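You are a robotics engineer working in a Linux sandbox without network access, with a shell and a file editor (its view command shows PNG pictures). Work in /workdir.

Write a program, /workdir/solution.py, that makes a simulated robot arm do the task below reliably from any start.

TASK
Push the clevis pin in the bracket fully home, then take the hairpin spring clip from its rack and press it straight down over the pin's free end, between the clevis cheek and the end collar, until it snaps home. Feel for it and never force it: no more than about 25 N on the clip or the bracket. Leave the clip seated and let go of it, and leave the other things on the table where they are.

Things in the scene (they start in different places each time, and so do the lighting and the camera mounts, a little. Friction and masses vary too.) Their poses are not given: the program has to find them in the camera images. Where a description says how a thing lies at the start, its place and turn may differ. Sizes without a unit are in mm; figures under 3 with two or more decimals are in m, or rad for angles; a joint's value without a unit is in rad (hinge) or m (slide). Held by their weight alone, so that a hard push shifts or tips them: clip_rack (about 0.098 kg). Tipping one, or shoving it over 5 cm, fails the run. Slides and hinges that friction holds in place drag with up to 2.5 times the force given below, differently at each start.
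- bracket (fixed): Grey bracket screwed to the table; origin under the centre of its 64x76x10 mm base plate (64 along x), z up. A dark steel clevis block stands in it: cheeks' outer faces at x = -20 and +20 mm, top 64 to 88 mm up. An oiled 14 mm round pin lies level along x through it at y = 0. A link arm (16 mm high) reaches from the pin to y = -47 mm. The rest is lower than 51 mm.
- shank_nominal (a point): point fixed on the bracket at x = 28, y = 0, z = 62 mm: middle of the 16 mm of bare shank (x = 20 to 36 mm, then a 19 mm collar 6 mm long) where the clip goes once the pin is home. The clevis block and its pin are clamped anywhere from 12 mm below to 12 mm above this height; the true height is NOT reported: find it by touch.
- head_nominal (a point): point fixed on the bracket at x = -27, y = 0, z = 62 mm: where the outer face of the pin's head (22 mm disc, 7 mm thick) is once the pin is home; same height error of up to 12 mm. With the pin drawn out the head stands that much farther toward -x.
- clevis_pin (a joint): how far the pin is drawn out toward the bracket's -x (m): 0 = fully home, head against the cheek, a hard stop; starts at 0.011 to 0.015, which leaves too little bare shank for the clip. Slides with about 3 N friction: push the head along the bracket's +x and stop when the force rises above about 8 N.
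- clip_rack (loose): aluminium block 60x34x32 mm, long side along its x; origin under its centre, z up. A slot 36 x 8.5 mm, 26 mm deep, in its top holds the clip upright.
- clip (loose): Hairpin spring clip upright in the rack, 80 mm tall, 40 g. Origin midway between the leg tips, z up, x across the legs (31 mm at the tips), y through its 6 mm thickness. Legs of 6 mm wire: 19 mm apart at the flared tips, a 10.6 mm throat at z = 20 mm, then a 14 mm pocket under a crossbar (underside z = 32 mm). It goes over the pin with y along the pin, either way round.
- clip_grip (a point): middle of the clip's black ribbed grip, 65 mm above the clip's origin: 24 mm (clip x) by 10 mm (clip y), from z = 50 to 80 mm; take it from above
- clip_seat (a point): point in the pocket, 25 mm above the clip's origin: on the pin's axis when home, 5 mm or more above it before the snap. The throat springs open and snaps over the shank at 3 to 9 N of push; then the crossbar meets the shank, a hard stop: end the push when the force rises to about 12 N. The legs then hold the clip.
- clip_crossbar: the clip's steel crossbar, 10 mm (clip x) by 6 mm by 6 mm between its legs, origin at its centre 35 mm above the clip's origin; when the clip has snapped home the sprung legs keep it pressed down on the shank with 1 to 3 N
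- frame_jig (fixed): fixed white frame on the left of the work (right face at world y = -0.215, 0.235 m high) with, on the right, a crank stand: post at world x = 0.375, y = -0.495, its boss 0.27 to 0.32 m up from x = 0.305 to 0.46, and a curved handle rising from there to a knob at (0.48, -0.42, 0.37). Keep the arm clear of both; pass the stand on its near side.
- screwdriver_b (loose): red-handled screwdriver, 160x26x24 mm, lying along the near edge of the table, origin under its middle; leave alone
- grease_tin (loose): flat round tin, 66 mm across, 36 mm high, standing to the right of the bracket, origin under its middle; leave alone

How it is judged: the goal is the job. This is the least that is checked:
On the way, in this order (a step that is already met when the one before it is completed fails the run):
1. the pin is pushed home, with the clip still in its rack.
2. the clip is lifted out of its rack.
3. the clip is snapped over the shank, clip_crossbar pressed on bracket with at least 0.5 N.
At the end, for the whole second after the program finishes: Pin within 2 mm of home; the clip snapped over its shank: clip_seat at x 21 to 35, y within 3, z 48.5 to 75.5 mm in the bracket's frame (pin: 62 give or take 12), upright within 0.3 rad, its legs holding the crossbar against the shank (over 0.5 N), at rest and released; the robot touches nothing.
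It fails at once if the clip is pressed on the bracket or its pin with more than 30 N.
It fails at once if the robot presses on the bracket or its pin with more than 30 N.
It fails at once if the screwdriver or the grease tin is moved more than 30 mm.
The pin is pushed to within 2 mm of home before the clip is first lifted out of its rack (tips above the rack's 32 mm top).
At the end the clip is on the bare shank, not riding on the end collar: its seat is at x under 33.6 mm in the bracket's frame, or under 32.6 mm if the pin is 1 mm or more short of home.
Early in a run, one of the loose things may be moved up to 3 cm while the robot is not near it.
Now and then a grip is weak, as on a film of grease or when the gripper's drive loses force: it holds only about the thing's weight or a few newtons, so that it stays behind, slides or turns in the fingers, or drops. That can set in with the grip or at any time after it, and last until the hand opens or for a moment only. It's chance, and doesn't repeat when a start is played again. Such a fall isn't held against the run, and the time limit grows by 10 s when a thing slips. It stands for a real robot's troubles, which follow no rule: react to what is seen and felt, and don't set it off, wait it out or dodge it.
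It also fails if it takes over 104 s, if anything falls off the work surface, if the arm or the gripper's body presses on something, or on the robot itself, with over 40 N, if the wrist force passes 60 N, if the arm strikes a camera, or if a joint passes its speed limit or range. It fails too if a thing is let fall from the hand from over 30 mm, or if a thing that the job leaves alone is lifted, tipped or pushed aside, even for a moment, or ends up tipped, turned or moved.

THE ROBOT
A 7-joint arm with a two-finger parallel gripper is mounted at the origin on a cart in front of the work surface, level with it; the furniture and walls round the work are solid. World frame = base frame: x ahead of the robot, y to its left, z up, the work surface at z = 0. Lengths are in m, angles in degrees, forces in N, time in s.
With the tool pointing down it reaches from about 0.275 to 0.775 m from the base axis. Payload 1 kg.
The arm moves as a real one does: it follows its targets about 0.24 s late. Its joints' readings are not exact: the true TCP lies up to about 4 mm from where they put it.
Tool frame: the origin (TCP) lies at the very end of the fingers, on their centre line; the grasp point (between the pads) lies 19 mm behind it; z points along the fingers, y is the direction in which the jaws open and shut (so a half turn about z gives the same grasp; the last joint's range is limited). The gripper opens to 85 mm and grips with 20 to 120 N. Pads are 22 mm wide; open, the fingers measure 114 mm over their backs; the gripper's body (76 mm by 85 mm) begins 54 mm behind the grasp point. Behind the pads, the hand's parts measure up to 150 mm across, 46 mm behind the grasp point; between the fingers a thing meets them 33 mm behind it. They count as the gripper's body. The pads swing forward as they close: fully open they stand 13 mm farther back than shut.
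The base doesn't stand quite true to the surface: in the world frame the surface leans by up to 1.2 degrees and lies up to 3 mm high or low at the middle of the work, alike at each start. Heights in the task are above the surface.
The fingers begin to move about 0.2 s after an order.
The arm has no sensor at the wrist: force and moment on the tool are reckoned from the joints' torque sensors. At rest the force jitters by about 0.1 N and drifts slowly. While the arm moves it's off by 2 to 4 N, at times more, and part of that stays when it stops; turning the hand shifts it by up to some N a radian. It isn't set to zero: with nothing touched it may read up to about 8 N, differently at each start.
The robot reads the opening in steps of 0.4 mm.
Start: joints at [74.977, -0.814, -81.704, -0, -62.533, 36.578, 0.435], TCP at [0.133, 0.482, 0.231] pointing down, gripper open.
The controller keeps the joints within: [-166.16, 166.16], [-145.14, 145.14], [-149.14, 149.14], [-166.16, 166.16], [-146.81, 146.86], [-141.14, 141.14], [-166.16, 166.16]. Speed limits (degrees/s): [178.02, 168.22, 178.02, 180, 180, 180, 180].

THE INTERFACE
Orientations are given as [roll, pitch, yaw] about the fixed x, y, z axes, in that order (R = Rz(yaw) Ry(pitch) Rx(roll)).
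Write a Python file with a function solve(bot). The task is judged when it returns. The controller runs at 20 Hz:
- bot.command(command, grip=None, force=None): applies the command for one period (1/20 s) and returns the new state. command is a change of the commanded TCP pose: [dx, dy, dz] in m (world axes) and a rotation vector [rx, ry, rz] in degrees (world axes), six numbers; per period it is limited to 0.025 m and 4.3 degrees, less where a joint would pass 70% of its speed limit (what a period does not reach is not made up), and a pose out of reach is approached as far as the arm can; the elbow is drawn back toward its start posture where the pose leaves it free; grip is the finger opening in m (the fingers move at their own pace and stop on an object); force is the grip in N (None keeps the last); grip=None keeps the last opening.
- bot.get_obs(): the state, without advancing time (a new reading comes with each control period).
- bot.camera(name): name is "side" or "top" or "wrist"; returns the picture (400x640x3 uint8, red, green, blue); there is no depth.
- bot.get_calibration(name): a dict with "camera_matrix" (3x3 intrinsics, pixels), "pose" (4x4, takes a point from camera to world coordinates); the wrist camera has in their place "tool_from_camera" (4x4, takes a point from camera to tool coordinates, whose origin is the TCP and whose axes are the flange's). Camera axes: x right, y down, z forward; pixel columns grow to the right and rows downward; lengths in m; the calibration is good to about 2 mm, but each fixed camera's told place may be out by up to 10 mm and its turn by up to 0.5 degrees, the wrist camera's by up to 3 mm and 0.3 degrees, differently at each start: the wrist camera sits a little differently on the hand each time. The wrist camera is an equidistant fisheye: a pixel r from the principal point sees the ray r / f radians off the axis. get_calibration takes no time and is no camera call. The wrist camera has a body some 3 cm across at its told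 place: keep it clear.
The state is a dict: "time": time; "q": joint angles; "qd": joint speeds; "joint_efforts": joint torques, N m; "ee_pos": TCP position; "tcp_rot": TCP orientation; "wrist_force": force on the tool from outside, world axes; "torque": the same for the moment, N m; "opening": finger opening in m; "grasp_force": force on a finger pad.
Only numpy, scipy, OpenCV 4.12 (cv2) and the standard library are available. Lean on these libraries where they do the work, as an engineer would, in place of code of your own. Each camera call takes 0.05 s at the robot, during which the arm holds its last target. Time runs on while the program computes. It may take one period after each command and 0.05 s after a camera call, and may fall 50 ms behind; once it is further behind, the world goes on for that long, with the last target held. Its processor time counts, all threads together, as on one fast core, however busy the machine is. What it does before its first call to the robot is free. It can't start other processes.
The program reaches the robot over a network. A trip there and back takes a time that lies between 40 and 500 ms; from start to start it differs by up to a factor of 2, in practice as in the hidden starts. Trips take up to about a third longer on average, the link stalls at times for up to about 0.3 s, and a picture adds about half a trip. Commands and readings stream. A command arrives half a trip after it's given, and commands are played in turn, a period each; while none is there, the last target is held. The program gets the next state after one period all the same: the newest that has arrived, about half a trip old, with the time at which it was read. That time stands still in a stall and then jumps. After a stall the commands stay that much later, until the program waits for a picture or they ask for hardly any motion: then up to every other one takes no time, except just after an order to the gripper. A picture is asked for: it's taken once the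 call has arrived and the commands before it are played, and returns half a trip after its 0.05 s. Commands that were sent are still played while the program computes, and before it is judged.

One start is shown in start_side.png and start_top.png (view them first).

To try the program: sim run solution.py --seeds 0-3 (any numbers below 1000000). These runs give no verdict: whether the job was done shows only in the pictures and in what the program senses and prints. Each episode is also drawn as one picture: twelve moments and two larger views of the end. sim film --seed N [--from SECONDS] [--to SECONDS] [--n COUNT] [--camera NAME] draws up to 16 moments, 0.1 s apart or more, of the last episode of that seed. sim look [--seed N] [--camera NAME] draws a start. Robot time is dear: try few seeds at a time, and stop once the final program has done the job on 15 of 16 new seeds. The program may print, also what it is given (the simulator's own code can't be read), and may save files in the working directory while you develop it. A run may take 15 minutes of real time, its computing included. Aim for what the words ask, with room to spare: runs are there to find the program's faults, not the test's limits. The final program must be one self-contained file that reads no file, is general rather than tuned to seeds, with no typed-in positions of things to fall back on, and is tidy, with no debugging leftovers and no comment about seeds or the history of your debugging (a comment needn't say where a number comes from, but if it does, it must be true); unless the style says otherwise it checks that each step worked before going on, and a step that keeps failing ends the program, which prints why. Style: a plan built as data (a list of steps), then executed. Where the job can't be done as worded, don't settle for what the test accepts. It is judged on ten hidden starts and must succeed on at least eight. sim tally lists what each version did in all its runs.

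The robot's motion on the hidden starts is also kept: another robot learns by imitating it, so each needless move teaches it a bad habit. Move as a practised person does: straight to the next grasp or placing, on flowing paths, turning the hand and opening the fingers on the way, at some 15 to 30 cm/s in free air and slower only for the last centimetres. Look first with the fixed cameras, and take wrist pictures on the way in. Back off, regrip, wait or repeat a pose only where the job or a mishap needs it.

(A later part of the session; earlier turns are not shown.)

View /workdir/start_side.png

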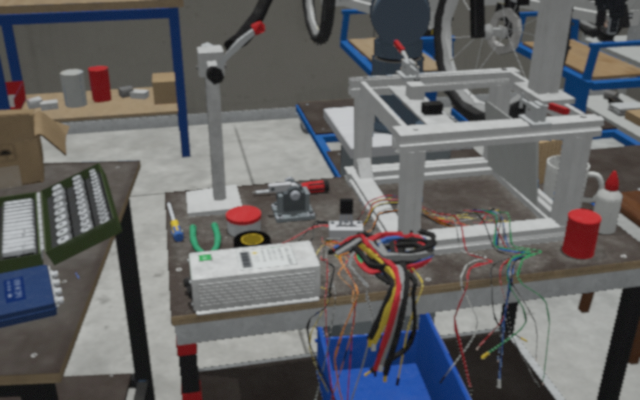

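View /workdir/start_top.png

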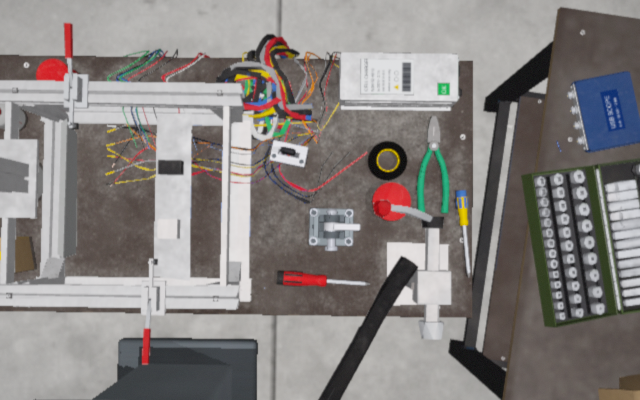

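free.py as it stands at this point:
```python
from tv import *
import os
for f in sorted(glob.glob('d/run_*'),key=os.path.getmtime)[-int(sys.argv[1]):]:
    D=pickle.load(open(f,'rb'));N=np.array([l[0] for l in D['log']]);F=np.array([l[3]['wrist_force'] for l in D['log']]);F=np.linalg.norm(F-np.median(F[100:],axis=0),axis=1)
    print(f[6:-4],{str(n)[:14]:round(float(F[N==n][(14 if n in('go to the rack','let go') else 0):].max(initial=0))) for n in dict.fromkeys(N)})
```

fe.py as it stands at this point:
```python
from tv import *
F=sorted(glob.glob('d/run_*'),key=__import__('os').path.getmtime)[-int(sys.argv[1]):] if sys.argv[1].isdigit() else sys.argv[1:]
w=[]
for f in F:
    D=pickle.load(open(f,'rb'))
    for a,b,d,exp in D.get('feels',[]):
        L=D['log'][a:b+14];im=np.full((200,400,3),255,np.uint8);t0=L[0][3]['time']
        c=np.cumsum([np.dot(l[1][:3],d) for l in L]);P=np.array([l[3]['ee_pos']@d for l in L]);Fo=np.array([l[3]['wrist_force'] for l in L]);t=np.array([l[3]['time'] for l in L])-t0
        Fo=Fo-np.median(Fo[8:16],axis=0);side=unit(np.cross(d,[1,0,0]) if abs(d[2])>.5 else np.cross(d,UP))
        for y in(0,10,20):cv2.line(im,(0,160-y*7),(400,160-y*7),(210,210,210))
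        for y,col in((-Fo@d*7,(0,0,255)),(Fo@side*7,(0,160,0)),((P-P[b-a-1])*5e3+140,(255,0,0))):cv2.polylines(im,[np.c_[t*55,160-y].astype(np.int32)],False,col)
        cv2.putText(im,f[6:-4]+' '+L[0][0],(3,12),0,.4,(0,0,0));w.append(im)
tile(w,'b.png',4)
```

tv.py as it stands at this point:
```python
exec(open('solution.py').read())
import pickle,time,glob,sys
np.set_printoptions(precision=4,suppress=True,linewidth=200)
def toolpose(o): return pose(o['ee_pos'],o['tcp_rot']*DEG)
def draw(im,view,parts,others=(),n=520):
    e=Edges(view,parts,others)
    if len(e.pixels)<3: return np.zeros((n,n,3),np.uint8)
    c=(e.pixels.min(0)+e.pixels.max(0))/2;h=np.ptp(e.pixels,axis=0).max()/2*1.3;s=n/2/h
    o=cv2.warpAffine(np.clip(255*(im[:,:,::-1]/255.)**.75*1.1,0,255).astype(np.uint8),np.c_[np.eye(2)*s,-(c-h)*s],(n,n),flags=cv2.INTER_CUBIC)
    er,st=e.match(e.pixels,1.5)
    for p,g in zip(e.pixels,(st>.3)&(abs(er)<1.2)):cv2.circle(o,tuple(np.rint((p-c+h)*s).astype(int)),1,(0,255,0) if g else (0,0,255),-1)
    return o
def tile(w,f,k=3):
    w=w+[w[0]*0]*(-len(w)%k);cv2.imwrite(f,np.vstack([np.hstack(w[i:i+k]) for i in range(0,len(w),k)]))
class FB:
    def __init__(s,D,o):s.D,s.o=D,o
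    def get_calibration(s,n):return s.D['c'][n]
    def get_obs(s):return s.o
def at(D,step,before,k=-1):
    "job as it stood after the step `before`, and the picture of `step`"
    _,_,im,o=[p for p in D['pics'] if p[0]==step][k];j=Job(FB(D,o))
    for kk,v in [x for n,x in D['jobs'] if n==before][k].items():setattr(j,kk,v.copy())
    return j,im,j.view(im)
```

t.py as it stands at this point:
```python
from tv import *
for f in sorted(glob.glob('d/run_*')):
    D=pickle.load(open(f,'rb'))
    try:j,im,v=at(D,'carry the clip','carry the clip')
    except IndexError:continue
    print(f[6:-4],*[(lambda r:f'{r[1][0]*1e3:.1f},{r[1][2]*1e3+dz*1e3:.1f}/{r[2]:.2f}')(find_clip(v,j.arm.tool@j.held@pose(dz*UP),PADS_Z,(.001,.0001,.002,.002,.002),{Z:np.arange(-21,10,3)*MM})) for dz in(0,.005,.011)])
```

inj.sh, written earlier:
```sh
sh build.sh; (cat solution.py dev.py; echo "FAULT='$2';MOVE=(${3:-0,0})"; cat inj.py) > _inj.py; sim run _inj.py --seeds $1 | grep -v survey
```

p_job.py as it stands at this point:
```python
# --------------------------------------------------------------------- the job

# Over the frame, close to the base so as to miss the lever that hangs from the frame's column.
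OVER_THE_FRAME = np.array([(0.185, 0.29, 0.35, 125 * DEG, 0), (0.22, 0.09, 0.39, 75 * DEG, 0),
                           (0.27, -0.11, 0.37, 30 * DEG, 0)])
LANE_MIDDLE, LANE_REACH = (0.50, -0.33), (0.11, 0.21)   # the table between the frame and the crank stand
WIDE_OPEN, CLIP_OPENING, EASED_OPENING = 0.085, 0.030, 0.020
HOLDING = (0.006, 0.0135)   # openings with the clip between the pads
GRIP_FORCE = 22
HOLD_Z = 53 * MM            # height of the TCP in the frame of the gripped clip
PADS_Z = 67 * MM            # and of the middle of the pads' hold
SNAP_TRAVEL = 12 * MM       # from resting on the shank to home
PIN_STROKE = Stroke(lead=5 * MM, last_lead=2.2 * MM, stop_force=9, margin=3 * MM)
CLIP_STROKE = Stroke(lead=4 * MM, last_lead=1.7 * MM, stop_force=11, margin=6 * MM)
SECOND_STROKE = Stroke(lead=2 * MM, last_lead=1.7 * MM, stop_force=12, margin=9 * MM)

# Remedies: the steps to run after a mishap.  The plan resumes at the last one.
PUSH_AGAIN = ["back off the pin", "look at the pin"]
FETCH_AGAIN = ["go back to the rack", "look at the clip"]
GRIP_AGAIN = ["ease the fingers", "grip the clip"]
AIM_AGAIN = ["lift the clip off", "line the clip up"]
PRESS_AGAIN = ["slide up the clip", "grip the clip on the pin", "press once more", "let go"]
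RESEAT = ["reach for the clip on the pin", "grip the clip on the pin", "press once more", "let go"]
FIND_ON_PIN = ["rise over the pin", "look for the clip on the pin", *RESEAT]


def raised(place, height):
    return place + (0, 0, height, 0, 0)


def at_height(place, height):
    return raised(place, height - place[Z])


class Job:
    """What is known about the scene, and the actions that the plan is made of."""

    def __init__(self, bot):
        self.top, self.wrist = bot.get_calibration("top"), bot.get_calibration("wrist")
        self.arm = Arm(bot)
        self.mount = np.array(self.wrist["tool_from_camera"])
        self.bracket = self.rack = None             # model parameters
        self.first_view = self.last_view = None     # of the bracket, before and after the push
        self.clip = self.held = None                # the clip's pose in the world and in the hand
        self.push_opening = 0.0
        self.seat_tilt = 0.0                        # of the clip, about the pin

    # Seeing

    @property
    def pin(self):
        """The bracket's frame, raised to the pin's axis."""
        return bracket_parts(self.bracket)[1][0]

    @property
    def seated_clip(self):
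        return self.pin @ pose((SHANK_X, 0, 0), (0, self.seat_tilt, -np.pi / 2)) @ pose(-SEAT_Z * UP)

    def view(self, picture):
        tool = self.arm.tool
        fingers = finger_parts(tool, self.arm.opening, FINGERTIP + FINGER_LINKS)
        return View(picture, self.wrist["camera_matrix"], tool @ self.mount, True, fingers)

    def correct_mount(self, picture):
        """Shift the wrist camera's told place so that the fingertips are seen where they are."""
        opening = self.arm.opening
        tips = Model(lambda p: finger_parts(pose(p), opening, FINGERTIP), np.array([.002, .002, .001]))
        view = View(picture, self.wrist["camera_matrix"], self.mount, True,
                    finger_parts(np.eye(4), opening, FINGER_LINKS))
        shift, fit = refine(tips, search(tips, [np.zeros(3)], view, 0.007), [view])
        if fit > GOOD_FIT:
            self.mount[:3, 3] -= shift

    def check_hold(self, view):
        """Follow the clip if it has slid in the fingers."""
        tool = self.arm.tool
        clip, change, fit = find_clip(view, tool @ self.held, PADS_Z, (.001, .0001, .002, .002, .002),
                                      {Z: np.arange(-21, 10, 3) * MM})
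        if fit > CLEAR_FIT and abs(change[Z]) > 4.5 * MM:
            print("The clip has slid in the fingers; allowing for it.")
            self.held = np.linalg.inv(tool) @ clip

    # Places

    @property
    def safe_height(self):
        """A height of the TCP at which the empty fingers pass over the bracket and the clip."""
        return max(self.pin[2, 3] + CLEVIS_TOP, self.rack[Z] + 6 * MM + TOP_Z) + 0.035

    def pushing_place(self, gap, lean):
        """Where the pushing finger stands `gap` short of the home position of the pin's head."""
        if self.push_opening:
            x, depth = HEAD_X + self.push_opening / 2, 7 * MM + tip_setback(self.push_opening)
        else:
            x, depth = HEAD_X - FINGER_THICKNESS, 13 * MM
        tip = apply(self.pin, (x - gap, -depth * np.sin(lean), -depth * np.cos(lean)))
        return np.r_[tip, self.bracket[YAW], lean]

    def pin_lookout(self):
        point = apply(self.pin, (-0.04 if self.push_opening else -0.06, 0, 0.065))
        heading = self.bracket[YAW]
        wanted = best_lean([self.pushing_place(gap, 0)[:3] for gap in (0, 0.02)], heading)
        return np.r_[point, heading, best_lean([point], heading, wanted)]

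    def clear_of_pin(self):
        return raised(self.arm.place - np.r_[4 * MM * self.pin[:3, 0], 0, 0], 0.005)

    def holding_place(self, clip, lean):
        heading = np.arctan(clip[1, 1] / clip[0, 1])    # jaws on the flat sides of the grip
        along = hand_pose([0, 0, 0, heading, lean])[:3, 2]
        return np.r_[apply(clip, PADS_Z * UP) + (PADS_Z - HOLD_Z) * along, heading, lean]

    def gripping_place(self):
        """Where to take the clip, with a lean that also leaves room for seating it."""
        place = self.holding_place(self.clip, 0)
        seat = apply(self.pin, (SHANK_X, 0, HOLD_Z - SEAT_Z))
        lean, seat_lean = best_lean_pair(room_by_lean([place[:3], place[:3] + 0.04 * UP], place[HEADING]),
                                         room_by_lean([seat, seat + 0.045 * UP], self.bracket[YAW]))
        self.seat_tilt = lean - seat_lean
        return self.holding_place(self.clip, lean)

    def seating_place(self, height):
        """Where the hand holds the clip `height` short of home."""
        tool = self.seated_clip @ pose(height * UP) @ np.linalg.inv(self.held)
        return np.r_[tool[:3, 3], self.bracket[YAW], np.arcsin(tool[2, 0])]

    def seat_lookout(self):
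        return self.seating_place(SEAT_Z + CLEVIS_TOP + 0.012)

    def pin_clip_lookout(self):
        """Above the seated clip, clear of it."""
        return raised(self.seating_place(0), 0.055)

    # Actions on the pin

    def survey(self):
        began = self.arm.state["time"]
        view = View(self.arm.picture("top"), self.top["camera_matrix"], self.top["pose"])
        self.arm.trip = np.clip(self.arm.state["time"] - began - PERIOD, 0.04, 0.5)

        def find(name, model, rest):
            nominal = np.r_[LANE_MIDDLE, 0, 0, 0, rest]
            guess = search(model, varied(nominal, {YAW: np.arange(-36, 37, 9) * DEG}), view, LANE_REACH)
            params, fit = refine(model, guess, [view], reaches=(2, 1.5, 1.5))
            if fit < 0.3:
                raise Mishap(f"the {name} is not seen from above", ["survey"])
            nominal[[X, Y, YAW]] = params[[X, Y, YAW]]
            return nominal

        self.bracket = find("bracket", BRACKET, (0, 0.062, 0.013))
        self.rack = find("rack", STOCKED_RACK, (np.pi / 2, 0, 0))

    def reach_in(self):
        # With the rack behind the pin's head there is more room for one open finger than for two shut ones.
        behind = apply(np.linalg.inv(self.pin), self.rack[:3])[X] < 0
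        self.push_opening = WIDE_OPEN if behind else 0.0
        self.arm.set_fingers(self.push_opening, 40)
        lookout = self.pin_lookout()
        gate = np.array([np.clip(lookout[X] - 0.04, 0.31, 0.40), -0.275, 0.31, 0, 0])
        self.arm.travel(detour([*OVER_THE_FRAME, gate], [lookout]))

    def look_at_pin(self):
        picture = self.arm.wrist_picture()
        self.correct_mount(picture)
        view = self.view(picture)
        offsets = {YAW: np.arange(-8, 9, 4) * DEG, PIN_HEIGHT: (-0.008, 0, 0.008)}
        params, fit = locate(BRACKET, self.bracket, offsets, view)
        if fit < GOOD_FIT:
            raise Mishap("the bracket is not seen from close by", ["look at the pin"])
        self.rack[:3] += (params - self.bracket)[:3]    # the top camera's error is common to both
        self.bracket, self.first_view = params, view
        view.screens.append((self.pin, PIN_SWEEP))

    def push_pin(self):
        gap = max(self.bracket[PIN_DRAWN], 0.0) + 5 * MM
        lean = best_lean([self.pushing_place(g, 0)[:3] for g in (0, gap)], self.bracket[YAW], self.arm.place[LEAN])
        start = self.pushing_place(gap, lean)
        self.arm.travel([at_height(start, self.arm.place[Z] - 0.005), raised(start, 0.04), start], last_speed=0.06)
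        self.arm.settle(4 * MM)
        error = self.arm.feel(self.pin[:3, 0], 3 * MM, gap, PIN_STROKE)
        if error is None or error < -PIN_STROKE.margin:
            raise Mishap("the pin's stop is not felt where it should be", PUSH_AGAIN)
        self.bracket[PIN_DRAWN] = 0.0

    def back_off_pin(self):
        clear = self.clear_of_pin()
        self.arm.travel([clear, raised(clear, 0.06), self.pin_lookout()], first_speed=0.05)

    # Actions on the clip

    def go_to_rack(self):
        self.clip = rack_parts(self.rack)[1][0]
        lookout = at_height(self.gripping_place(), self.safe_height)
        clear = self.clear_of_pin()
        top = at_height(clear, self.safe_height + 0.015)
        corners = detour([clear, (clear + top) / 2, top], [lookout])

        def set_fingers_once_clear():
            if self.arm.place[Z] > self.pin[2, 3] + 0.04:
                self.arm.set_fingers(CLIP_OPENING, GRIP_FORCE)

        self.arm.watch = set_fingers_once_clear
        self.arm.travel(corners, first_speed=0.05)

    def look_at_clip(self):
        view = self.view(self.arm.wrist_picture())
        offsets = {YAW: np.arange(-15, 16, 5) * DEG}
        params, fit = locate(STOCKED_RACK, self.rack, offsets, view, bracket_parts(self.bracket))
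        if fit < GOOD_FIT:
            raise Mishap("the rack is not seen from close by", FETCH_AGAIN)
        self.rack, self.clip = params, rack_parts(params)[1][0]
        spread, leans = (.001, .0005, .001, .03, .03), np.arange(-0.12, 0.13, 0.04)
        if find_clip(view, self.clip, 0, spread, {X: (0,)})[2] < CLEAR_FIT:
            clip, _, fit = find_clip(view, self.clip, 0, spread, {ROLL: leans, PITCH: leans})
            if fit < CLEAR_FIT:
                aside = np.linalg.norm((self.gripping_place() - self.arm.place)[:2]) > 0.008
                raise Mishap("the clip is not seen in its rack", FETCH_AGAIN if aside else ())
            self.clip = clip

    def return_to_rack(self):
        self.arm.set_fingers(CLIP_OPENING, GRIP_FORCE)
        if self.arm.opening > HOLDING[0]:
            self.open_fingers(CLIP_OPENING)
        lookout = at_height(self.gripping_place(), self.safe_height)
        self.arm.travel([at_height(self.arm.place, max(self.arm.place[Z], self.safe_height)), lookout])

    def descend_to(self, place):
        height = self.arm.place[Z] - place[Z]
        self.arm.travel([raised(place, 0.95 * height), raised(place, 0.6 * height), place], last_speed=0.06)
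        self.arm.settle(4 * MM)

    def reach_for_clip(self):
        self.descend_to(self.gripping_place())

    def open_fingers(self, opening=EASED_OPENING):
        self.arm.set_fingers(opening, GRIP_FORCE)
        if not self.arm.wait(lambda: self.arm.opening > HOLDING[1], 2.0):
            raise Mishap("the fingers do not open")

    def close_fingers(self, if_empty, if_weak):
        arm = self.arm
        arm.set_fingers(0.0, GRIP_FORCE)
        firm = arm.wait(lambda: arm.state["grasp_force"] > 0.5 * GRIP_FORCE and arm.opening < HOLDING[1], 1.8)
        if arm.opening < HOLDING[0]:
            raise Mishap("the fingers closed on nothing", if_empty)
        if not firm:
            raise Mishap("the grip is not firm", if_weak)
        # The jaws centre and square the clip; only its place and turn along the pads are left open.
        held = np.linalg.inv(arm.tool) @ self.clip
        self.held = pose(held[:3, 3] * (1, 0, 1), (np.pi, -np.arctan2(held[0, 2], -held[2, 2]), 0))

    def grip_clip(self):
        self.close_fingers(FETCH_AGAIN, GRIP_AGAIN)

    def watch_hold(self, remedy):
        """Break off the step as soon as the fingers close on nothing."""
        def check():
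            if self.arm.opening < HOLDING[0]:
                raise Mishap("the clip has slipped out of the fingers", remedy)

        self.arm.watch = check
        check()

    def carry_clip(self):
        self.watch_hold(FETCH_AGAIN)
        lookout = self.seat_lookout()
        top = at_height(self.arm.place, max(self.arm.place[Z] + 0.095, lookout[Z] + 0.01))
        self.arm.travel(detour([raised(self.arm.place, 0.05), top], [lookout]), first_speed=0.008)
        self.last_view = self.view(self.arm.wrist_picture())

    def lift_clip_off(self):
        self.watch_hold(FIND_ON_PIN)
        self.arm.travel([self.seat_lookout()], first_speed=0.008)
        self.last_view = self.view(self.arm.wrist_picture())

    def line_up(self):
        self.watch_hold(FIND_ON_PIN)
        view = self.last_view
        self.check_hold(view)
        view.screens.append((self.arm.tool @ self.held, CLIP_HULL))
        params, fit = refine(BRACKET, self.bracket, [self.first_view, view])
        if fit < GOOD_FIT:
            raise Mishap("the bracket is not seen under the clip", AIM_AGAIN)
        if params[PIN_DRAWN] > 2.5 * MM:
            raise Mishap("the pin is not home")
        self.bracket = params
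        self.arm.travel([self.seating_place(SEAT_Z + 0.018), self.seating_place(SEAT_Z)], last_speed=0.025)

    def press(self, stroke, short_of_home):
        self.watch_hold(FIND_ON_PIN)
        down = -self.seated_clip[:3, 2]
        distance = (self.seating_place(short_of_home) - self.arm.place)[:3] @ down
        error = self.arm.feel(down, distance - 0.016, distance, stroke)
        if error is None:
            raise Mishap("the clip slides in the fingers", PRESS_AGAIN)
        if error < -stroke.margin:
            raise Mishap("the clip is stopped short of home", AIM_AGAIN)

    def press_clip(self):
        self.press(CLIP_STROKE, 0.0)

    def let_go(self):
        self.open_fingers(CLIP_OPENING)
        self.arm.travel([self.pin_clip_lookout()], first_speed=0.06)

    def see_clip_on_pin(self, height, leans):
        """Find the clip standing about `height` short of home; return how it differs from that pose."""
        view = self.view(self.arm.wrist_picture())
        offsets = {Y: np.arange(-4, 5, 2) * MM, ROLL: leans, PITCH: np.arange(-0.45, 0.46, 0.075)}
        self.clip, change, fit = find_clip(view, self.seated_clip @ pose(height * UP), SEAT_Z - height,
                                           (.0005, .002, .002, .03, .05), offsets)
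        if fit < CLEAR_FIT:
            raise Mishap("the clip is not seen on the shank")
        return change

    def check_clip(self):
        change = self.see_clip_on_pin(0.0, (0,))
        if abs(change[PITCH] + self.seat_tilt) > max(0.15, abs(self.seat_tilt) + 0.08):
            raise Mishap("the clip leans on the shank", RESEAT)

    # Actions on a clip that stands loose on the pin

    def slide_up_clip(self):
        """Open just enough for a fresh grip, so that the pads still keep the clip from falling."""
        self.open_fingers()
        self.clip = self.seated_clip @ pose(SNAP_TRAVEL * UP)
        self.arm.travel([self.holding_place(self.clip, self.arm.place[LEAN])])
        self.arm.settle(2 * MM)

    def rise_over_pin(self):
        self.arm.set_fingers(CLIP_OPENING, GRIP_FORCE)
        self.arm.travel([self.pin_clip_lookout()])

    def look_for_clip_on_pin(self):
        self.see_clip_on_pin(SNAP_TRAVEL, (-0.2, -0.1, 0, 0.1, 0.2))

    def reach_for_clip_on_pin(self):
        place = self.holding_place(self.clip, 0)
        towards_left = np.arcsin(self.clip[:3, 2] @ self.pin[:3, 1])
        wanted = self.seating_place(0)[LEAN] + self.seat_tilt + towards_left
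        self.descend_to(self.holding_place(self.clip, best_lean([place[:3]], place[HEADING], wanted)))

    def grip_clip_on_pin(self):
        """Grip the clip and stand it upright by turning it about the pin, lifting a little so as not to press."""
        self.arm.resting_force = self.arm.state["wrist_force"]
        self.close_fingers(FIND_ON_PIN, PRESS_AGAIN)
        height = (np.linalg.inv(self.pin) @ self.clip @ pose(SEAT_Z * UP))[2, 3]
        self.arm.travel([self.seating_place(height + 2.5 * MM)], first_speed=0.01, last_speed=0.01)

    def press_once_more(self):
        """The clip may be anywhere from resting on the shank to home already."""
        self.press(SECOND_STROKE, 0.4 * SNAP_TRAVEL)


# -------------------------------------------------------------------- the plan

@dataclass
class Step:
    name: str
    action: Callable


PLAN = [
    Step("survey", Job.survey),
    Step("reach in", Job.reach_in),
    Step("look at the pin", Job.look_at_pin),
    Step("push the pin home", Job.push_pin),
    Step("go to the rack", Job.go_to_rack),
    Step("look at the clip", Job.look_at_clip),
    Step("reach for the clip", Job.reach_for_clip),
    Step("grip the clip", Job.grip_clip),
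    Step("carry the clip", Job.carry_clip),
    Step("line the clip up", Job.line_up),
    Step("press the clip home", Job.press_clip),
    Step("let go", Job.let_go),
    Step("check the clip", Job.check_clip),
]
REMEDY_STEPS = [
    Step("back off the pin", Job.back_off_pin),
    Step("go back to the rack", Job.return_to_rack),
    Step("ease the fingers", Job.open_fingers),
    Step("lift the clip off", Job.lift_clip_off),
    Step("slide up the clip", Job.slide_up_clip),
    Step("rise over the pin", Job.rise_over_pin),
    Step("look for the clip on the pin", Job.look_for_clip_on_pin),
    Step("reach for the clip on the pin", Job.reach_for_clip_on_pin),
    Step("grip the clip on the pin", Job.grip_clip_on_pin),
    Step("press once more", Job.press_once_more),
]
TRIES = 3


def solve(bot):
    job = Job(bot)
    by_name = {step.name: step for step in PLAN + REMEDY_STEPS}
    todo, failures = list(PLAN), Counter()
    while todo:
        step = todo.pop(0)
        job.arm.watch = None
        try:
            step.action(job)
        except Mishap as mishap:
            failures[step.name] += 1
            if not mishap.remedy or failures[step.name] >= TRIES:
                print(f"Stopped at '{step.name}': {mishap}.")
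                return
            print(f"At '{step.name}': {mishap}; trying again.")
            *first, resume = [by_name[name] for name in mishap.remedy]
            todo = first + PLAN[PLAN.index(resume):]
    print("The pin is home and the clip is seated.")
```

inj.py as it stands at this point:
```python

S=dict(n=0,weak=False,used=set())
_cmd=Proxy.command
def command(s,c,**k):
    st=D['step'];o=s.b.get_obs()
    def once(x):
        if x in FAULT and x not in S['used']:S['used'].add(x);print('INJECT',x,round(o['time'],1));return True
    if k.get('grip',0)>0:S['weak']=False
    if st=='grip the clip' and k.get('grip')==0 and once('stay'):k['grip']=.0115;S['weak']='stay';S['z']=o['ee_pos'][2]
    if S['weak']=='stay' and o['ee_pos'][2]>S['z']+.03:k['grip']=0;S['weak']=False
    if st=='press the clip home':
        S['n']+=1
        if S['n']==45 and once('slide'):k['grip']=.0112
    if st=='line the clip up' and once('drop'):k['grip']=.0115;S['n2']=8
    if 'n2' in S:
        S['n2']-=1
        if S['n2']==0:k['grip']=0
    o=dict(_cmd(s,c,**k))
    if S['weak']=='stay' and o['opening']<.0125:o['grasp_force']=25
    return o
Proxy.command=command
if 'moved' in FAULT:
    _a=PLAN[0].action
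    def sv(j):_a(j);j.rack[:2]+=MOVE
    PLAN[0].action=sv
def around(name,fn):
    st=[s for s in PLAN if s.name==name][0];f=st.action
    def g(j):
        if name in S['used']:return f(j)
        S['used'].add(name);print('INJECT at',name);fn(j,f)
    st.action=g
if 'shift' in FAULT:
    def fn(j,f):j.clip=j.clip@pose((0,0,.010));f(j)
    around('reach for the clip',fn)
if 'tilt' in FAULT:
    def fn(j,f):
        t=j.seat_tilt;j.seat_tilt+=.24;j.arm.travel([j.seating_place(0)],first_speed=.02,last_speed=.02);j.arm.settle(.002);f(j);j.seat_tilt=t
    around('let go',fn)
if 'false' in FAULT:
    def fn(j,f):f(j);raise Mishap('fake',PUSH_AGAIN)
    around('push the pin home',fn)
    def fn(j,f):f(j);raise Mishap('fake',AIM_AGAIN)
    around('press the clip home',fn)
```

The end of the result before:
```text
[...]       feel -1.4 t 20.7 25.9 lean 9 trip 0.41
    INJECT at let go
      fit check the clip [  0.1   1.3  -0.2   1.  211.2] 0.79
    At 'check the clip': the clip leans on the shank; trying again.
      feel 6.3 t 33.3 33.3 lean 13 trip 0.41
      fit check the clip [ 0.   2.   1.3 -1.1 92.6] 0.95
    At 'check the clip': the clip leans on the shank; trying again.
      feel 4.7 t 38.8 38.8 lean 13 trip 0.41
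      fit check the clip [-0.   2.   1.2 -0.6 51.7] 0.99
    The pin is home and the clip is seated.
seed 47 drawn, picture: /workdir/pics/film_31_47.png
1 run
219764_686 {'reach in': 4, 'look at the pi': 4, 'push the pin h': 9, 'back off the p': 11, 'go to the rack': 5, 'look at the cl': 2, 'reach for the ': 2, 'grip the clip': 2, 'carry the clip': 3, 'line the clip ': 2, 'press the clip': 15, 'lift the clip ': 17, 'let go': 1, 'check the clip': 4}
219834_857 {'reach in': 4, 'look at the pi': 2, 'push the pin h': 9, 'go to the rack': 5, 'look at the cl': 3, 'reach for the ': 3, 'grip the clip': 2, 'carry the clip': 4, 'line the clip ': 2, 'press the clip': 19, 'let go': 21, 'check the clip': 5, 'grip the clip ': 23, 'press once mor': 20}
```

```bash
cd /workdir; python3 - <<'E'
s=open('p_job.py').read()
s=s.replace('''        self.arm.travel([self.seating_place(height + 2.5 * MM)], first_speed=0.01, last_speed=0.01)
''','''        lift = 4 * MM
        self.arm.travel([self.arm.place + np.r_[lift * self.clip[:3, 2], 0, 0]], first_speed=0.008)
        self.arm.settle(MM)
        self.arm.travel([self.seating_place(height + lift)], first_speed=0.008, last_speed=0.02)
        self.arm.settle(MM)
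''')
s=s.replace('"""Grip the clip and stand it upright by turning it about the pin, lifting a little so as not to press."""','"""Grip the clip, ease it up so as not to press, and stand it upright by turning it about the pin."""')
s=s.replace("> max(0.15, abs(self.seat_tilt) + 0.08):","> 0.22:")
s=s.replace("self.press(SECOND_STROKE, 0.4 * SNAP_TRAVEL)","self.press(SECOND_STROKE, 0.4 * SNAP_TRAVEL)")
open('p_job.py','w').write(s)
E
sed -i 's/j.seat_tilt+=.24;j.arm.travel(\[j.seating_place(0)\],first_speed=.02/j.arm.travel([j.seating_place(.004)],first_speed=.01);j.arm.settle(.001);j.seat_tilt+=.28;j.arm.travel([j.seating_place(.004)],first_speed=.01/' inj.py
sh inj.sh 22 "tilt" | grep -v "fit look"; sh inj.sh 24 "slide" | grep -v "fit look"; python3 free.py 2; python3 fe.py 2
```

View /workdir/b.png

```text
seed 22: stopped at 26.32 s: the arm or the gripper's body pressed on something with over 40 N (arm wrist1 on frame_jig_c1) (26.32 s, 0.78 s of it while the program computed)
  peaks (forces smoothed over 0.04 s; joint_speed as a share of its limit): {'wrist_N': 24.74, 'joint_speed': 0.28}
  printed:
    d/run_219932_620.pkl
      feel -0.3 t 8.4 12.6 lean -1 trip 0.16
      fit line the clip up [-0.3 -0.  -4.3 -0.   0.1] 0.64
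      fit line the clip up [ 447.5 -280.     2.1   24.8   -8.9   34.4   68.9    0.3] 0.83
      feel -4.6 t 20.7 24.6 lean 3 trip 0.16
    INJECT at let go
seed 22 drawn, picture: /workdir/pics/film_32_22.png
1 run
seed 24: ran (46.05 s, 1.88 s of it while the program computed)
  peaks (forces smoothed over 0.04 s; joint_speed as a share of its limit): {'wrist_N': 12.91, 'joint_speed': 0.28}
  printed:
    d/run_219988_337.pkl
      feel -1.3 t 8.8 14.4 lean 0 trip 0.34
      fit line the clip up [ 0.   0.   0.7  0.  -0.1] 0.75
      fit line the clip up [ 447.2 -346.1    1.6   19.3   -6.1 -351.    60.8   -0.1] 0.82
    INJECT slide 25.6
      feel None t 23.4 30.4 lean 13 trip 0.34
    At 'press the clip home': the clip slides in the fingers; trying again.
    At 'grip the clip on the pin': the fingers closed on nothing; trying again.
    At 'grip the clip on the pin': the fingers closed on nothing; trying again.
    Stopped at 'grip the clip on the pin': the fingers closed on nothing.
seed 24 drawn, picture: /workdir/pics/film_33_24.png
1 run
219932_620 {'reach in': 4, 'look at the pi': 2, 'push the pin h': 11, 'go to the rack': 4, 'look at the cl': 3, 'reach for the ': 3, 'grip the clip': 2, 'carry the clip': 5, 'line the clip ': 2, 'press the clip': 25, 'let go': 0}
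219988_337 {'reach in': 6, 'look at the pi': 4, 'push the pin h': 12, 'go to the rack': 5, 'look at the cl': 4, 'reach for the ': 4, 'grip the clip': 3, 'carry the clip': 7, 'line the clip ': 3, 'press the clip': 3, 'slide up the c': 2, 'grip the clip ': 2, 'rise over the ': 1, 'look for the c': 3}
```

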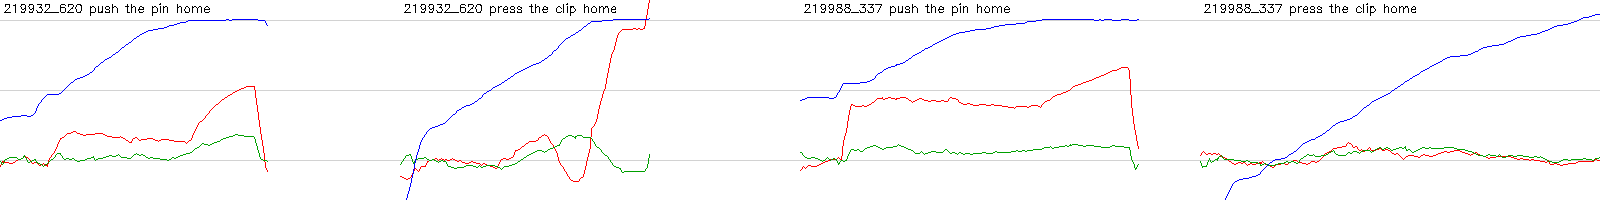

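```bash
cd /workdir; sim film --seed 24 --from 25 --to 36 --n 12 --camera wrist; cat > t.py <<'E'
from tv import *
D=pickle.load(open('d/run_219932_620.pkl','rb'));j,im,v=at(D,'look at the clip','look at the clip');print(j.rack,j.bracket)
w=[draw(im,v,rack_parts(j.rack))]
D=pickle.load(open('d/run_219988_337.pkl','rb'));print([(f[0],f[2],f[3]) for f in D['fits'][-2:]])
j,im,v=at(D,'look for the clip on the pin','look for the clip on the pin');print(j.seat_tilt);w+=[draw(im,v,[(j.clip,GRIP)]),draw(im,v,bracket_parts(j.bracket))];tile(w,'a.png')
E
python3 t.py; ls -t pics | head -1
```

View /workdir/a.png

View /workdir/pics/part_4_24.png

```text
picture: /workdir/pics/part_4_24.png
[ 0.5373 -0.3209  0.0018 -0.0036 -0.0006  1.3729  0.0004 -0.0005] [ 0.4485 -0.2794 -0.0003  0.0103 -0.0061  0.0367  0.0676  0.    ]
[('look for the clip on the pin', array([ 0.    , -0.0004,  0.0016, -0.0006, -0.3599]), 0.6277372262773723), ('look for the clip on the pin', array([ 0.    , -0.0003,  0.0012, -0.0003, -0.3528]), 0.6459854014598541)]
-0.12217304763960307
part_4_24.png
```

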